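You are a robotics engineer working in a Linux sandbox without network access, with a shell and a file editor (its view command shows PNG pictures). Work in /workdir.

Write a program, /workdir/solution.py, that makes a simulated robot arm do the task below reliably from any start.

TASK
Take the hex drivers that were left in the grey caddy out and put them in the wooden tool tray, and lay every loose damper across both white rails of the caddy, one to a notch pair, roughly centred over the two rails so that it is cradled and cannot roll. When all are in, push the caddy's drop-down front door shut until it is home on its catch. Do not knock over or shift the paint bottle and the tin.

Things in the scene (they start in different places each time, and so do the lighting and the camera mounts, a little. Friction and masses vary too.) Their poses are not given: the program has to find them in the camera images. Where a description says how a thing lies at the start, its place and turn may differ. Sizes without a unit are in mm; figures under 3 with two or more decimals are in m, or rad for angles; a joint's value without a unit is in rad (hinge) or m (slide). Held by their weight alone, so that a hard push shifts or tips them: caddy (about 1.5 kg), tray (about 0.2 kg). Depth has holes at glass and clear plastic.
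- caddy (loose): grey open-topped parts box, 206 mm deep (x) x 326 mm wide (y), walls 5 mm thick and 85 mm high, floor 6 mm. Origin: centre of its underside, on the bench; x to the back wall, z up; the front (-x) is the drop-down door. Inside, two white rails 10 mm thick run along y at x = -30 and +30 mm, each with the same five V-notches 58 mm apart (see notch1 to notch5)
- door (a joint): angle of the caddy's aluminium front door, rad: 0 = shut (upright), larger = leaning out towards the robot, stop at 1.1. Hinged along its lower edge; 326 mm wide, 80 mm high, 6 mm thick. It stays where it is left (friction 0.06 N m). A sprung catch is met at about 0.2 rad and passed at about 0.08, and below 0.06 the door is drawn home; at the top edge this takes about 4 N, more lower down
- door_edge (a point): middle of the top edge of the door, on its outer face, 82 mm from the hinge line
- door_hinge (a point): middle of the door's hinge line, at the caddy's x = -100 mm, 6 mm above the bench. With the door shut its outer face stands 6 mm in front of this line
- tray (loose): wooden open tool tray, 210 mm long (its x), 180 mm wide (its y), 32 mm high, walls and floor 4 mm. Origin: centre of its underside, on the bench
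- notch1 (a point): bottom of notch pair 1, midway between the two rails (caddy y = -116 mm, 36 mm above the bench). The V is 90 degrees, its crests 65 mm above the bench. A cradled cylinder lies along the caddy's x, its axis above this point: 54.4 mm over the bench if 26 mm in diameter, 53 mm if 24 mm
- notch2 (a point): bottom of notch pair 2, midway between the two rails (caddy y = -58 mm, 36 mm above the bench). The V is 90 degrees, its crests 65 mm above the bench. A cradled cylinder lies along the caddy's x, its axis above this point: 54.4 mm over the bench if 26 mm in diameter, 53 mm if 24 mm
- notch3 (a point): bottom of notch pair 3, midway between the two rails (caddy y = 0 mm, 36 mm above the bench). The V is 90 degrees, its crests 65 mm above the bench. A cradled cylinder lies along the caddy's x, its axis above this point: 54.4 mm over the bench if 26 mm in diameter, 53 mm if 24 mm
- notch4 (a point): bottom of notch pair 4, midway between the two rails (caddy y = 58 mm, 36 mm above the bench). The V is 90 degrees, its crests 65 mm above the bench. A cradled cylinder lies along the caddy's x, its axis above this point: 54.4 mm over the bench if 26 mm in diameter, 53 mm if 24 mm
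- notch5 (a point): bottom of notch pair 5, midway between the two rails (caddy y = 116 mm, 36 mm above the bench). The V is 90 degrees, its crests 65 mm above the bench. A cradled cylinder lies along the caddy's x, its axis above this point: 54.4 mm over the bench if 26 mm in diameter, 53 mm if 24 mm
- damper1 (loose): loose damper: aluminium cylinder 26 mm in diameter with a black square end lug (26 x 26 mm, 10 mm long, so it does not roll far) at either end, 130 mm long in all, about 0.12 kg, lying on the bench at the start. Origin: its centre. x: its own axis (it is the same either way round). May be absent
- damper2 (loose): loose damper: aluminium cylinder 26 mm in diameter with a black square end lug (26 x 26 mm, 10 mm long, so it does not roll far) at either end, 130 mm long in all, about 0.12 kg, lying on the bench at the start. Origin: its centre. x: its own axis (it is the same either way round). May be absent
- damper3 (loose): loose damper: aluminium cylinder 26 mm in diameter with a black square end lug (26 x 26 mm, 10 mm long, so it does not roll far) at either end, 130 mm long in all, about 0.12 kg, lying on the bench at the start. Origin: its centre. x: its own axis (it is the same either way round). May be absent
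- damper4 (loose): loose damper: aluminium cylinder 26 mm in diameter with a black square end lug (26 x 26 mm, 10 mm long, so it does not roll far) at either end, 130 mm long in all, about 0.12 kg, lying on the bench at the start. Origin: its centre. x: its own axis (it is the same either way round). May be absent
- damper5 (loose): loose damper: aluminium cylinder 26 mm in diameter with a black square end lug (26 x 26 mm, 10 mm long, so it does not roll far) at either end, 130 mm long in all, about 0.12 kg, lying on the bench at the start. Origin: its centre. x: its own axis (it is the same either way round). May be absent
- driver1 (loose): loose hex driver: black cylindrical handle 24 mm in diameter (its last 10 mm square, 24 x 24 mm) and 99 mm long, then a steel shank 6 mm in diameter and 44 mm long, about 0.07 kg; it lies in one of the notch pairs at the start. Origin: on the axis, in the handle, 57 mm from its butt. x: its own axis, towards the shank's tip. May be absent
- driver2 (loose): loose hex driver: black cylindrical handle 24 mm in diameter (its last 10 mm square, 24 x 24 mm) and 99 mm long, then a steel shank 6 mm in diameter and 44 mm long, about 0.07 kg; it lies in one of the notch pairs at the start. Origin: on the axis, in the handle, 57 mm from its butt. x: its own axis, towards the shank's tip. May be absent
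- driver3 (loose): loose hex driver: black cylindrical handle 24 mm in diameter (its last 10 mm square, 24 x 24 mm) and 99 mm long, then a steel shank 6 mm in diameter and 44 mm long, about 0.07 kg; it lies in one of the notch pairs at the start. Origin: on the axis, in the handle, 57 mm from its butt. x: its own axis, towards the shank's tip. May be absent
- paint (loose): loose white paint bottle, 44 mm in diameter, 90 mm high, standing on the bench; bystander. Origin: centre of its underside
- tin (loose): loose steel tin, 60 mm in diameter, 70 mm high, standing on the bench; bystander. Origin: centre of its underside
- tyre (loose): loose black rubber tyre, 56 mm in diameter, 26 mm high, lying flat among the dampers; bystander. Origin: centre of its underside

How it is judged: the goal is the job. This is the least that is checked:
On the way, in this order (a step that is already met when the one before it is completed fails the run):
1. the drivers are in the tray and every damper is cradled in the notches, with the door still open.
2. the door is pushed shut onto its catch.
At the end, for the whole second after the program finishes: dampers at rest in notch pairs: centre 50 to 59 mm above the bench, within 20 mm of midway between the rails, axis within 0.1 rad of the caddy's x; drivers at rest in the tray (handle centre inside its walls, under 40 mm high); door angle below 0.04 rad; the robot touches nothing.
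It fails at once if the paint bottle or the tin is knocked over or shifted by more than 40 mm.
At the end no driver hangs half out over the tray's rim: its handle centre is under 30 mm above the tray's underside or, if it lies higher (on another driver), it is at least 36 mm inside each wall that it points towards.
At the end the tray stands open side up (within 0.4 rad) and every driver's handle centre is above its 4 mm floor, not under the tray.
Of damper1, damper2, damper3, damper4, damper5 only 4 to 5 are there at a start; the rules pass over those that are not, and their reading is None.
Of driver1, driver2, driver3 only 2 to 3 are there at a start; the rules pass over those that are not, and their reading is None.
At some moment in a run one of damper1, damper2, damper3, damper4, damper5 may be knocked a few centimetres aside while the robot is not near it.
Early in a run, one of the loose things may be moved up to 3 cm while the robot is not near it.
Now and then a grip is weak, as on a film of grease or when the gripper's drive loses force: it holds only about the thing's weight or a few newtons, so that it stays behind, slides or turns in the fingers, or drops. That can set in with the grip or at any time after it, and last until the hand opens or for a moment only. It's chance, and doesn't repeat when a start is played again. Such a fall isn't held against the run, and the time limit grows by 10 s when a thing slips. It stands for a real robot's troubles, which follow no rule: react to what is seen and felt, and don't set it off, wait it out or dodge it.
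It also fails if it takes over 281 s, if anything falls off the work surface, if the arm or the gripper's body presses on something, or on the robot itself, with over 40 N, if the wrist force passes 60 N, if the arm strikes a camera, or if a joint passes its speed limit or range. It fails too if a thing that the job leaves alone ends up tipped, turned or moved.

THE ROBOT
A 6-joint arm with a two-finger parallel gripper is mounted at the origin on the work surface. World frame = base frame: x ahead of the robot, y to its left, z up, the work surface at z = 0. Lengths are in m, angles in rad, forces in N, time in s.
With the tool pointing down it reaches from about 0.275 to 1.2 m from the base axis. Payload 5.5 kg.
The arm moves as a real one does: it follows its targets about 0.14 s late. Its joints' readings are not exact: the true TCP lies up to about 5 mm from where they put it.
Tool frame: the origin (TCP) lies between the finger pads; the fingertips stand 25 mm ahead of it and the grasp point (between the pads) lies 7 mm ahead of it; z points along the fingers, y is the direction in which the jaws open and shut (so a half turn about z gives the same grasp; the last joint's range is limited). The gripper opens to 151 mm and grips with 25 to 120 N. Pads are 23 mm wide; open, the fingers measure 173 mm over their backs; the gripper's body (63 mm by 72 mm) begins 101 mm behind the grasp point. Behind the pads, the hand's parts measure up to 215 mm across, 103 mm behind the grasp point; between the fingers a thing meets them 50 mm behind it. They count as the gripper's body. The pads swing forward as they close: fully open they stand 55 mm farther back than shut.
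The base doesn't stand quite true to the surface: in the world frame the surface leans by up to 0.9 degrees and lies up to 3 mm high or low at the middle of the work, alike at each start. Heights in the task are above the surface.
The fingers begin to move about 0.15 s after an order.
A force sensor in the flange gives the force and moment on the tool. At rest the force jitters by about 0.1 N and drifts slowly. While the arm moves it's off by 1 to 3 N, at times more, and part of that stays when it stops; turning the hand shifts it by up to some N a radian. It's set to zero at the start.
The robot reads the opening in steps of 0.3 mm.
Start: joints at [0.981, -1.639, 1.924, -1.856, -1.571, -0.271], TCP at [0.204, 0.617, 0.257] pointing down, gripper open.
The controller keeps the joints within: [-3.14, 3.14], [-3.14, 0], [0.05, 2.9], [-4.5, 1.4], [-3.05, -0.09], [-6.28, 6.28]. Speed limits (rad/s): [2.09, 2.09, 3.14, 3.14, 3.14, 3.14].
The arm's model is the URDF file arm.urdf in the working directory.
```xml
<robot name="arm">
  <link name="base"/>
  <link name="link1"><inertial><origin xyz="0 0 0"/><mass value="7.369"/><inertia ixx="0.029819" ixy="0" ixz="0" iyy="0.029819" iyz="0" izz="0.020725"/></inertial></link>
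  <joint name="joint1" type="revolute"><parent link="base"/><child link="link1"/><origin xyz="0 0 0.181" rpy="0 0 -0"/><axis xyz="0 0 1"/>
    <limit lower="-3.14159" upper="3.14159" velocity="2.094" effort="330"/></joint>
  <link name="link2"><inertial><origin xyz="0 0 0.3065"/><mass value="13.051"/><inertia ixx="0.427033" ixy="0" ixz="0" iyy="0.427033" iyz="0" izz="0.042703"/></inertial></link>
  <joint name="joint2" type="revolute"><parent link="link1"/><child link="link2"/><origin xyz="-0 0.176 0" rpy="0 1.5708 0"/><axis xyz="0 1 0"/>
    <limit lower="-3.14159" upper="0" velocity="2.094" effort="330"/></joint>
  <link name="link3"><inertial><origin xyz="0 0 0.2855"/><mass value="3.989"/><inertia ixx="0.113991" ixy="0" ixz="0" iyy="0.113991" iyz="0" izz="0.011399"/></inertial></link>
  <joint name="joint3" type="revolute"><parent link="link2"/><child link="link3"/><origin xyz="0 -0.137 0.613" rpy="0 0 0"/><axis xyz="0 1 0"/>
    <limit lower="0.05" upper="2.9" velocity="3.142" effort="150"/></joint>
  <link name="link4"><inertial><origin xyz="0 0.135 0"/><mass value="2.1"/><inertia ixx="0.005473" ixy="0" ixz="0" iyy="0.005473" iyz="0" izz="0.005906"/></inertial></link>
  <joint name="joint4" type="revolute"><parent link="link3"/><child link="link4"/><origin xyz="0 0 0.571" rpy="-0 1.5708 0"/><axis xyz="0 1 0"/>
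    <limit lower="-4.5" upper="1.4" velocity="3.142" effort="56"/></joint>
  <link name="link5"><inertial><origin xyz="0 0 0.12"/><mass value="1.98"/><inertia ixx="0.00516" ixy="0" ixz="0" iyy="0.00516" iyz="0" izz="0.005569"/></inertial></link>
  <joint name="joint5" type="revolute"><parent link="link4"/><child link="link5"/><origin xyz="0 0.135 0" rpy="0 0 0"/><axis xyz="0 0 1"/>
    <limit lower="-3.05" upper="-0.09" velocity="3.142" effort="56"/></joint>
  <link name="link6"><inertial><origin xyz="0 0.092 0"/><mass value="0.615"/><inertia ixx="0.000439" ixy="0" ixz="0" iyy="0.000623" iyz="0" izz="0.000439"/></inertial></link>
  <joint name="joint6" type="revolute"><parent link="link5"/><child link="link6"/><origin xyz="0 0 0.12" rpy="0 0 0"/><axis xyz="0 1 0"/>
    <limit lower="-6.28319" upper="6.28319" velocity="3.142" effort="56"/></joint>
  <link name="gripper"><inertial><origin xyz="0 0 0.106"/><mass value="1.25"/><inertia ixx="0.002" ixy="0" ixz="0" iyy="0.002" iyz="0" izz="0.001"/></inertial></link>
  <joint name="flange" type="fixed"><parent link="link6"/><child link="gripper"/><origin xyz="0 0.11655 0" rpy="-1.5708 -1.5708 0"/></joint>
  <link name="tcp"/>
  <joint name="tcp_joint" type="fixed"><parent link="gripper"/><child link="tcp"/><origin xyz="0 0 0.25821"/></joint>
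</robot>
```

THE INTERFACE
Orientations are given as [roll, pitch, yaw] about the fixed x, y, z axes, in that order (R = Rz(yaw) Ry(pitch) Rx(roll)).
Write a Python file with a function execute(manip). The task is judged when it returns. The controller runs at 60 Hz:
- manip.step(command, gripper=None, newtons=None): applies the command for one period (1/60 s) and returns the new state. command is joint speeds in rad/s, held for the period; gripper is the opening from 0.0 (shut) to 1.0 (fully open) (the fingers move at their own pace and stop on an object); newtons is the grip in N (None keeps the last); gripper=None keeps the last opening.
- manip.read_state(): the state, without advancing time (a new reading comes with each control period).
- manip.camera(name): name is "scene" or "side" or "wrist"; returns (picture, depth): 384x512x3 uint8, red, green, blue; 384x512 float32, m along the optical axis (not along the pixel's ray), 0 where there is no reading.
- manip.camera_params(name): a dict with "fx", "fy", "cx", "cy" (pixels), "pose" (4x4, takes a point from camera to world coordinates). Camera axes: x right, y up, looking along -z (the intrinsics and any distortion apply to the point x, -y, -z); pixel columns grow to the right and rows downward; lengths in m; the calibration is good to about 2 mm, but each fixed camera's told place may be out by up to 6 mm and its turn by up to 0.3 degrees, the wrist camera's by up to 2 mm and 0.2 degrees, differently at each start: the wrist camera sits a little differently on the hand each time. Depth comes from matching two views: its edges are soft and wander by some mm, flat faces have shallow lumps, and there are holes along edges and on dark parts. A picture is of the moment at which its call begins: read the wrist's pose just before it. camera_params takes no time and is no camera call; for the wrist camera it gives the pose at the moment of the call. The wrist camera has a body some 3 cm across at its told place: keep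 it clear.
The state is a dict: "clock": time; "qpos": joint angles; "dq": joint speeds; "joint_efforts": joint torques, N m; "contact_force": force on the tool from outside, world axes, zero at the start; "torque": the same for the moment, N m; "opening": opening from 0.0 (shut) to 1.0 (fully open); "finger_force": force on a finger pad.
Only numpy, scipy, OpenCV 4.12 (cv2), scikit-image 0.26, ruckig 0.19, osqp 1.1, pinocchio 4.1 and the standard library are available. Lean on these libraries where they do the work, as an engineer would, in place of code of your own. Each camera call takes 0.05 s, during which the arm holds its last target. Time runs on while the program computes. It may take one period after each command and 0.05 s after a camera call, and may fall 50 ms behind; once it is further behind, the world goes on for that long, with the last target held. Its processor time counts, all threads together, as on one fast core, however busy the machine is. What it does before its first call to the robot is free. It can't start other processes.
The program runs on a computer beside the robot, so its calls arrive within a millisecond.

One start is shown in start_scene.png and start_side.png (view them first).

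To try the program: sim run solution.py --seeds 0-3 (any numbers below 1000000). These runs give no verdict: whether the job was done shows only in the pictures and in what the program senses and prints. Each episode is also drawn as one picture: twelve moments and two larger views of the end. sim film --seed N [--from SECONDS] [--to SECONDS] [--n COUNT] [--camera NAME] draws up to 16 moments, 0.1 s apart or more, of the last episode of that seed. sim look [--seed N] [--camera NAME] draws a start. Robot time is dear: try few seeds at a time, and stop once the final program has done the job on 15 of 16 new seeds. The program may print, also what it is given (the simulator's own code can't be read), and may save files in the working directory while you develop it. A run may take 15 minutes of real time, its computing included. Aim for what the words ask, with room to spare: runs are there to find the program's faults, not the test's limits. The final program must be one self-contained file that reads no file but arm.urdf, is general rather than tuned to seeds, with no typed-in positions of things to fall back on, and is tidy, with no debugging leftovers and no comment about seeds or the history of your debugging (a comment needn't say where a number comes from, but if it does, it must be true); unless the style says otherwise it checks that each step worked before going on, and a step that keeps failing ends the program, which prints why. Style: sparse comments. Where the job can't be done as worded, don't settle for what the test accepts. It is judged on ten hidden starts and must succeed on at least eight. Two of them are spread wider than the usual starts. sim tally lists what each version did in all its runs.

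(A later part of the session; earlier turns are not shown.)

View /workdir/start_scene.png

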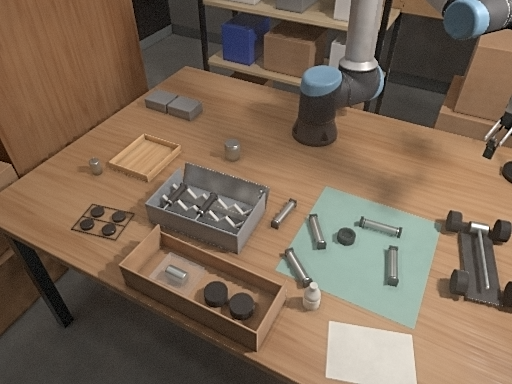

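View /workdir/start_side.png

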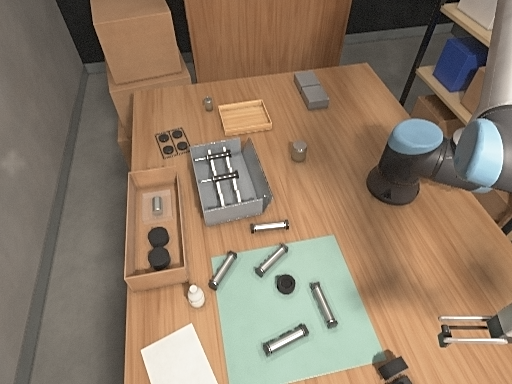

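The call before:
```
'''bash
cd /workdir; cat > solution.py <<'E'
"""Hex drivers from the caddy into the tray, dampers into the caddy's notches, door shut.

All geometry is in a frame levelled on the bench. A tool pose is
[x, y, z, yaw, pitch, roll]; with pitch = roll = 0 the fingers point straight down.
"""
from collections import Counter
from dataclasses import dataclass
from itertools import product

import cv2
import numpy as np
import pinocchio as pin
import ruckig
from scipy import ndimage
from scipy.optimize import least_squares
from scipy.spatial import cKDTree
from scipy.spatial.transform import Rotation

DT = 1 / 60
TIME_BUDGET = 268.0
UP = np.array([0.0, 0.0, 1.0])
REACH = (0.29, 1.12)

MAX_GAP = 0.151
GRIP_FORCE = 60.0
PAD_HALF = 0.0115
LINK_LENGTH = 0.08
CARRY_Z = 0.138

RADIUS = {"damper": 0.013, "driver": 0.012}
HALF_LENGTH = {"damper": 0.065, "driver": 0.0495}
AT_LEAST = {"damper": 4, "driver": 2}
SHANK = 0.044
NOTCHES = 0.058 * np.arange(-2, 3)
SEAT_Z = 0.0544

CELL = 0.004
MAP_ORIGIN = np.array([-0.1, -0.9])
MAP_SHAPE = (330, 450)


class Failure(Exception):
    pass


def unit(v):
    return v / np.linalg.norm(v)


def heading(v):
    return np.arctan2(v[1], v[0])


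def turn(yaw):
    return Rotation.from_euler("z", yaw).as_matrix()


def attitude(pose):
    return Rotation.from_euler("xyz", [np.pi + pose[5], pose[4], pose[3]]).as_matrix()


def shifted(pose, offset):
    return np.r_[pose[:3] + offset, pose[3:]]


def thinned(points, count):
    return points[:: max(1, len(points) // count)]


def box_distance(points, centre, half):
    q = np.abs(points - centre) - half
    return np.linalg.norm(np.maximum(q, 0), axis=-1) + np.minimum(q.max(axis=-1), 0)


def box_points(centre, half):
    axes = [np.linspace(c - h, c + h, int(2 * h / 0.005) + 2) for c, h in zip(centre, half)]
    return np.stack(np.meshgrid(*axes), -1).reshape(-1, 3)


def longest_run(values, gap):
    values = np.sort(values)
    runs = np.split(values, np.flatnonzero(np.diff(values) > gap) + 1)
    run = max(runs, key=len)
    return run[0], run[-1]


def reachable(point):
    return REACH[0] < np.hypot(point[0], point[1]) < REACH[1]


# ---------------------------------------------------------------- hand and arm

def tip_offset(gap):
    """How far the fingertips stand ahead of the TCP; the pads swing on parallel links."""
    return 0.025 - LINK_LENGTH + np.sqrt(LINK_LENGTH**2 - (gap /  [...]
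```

View /workdir/m.png

```text
1.2793707847595215 [ 0.63  -0.086  0.     0.   ] [ 0.374  -0.422   0.      0.0392]
2.010481119155884 [array([0.474, 0.358, 0.013]), array([0.578, 0.298, 0.013]), array([0.694, 0.19 , 0.013]), array([0.342, 0.402, 0.013]), array([ 0.826, -0.246,  0.013]), array([0.854, 0.122, 0.013]), array([ 0.054, -0.558,  0.013]), array([0.354, 0.69 , 0.013]), array([0.902, 0.082, 0.013]), array([0.25 , 0.65 , 0.013]), array([ 0.514, -0.146,  0.013]), array([0.37 , 0.638, 0.013]), array([0.454, 0.638, 0.013])]
3 0.034482717514038086 0.07043766975402832 3.0994415283203125e-06
   damper [0.4659 0.3524 0.0155] [ 0.8495  0.5275 -0.0058] [-0.1641  0.4384  0.0155] 0.002597517050556497
   damper [0.3191 0.3969 0.0159] [ 0.9901 -0.1404  0.0039] [-0.3109  0.4829  0.0159] 0.003025983702051982
   damper [0.5796 0.2843 0.0152] [ 0.6614 -0.75   -0.0041] [-0.0504  0.3703  0.0152] 0.002401697725562424
   damper [0.6914 0.1783 0.0149] [ 0.0552 -0.9985  0.0037] [0.0614 0.2643 0.0149] 0.002014698764542411
4 0.04835367202758789 0.08993864059448242 4.291534423828125e-06
   damper [0.4659 0.353  0.0151] [ 0.8527  0.5223 -0.005 ] [-0.1641  0.439   0.0151] 0.002226754197901637
   damper [0.6911 0.1788 0.0146] [ 0.0544 -0.9985  0.0019] [0.0611 0.2648 0.0146] 0.0013669824250005513
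   damper [0.5811 0.2847 0.0149] [ 0.653  -0.7574  0.0017] [-0.0489  0.3707  0.0149] 0.0019203083934548615
   None [0.3617 0.3934 0.0154] [ 0.9933 -0.1158  0.0067] [-0.2683  0.4794  0.0154] 0.002480494187744431
[ 0.6305 -0.0812  0.0013  0.0243] 0.7449999999999996
5 0.033943891525268555 0.11862802505493164 0.1649167537689209
   driver [ 0.6143 -0.0238  0.0527] [ 0.9997  0.024  -0.009 ] [-0.0148  0.0578  0.0514] 0.007255547123079454
   None [ 0.6191 -0.1976  0.0532] [ 0.9991  0.039  -0.0185] [-0.0142 -0.1161  0.052 ] 0.007255547123079454
[ 0.632  -0.0807  0.0006  0.0314] 0.7349999999999995
6 0.039780616760253906 0.16999578475952148 0.1904463768005371
   driver [ 0.6147 -0.0232  0.0525] [ 0.9994  0.0328 -0.013 ] [-0.0155  0.058   0.0519] 0.006577927262749927
[ 0.3765 -0.4127  0.0012 -0.057 ]
9 0.033989667892456055 0.02361273765563965 0.11172747611999512
```

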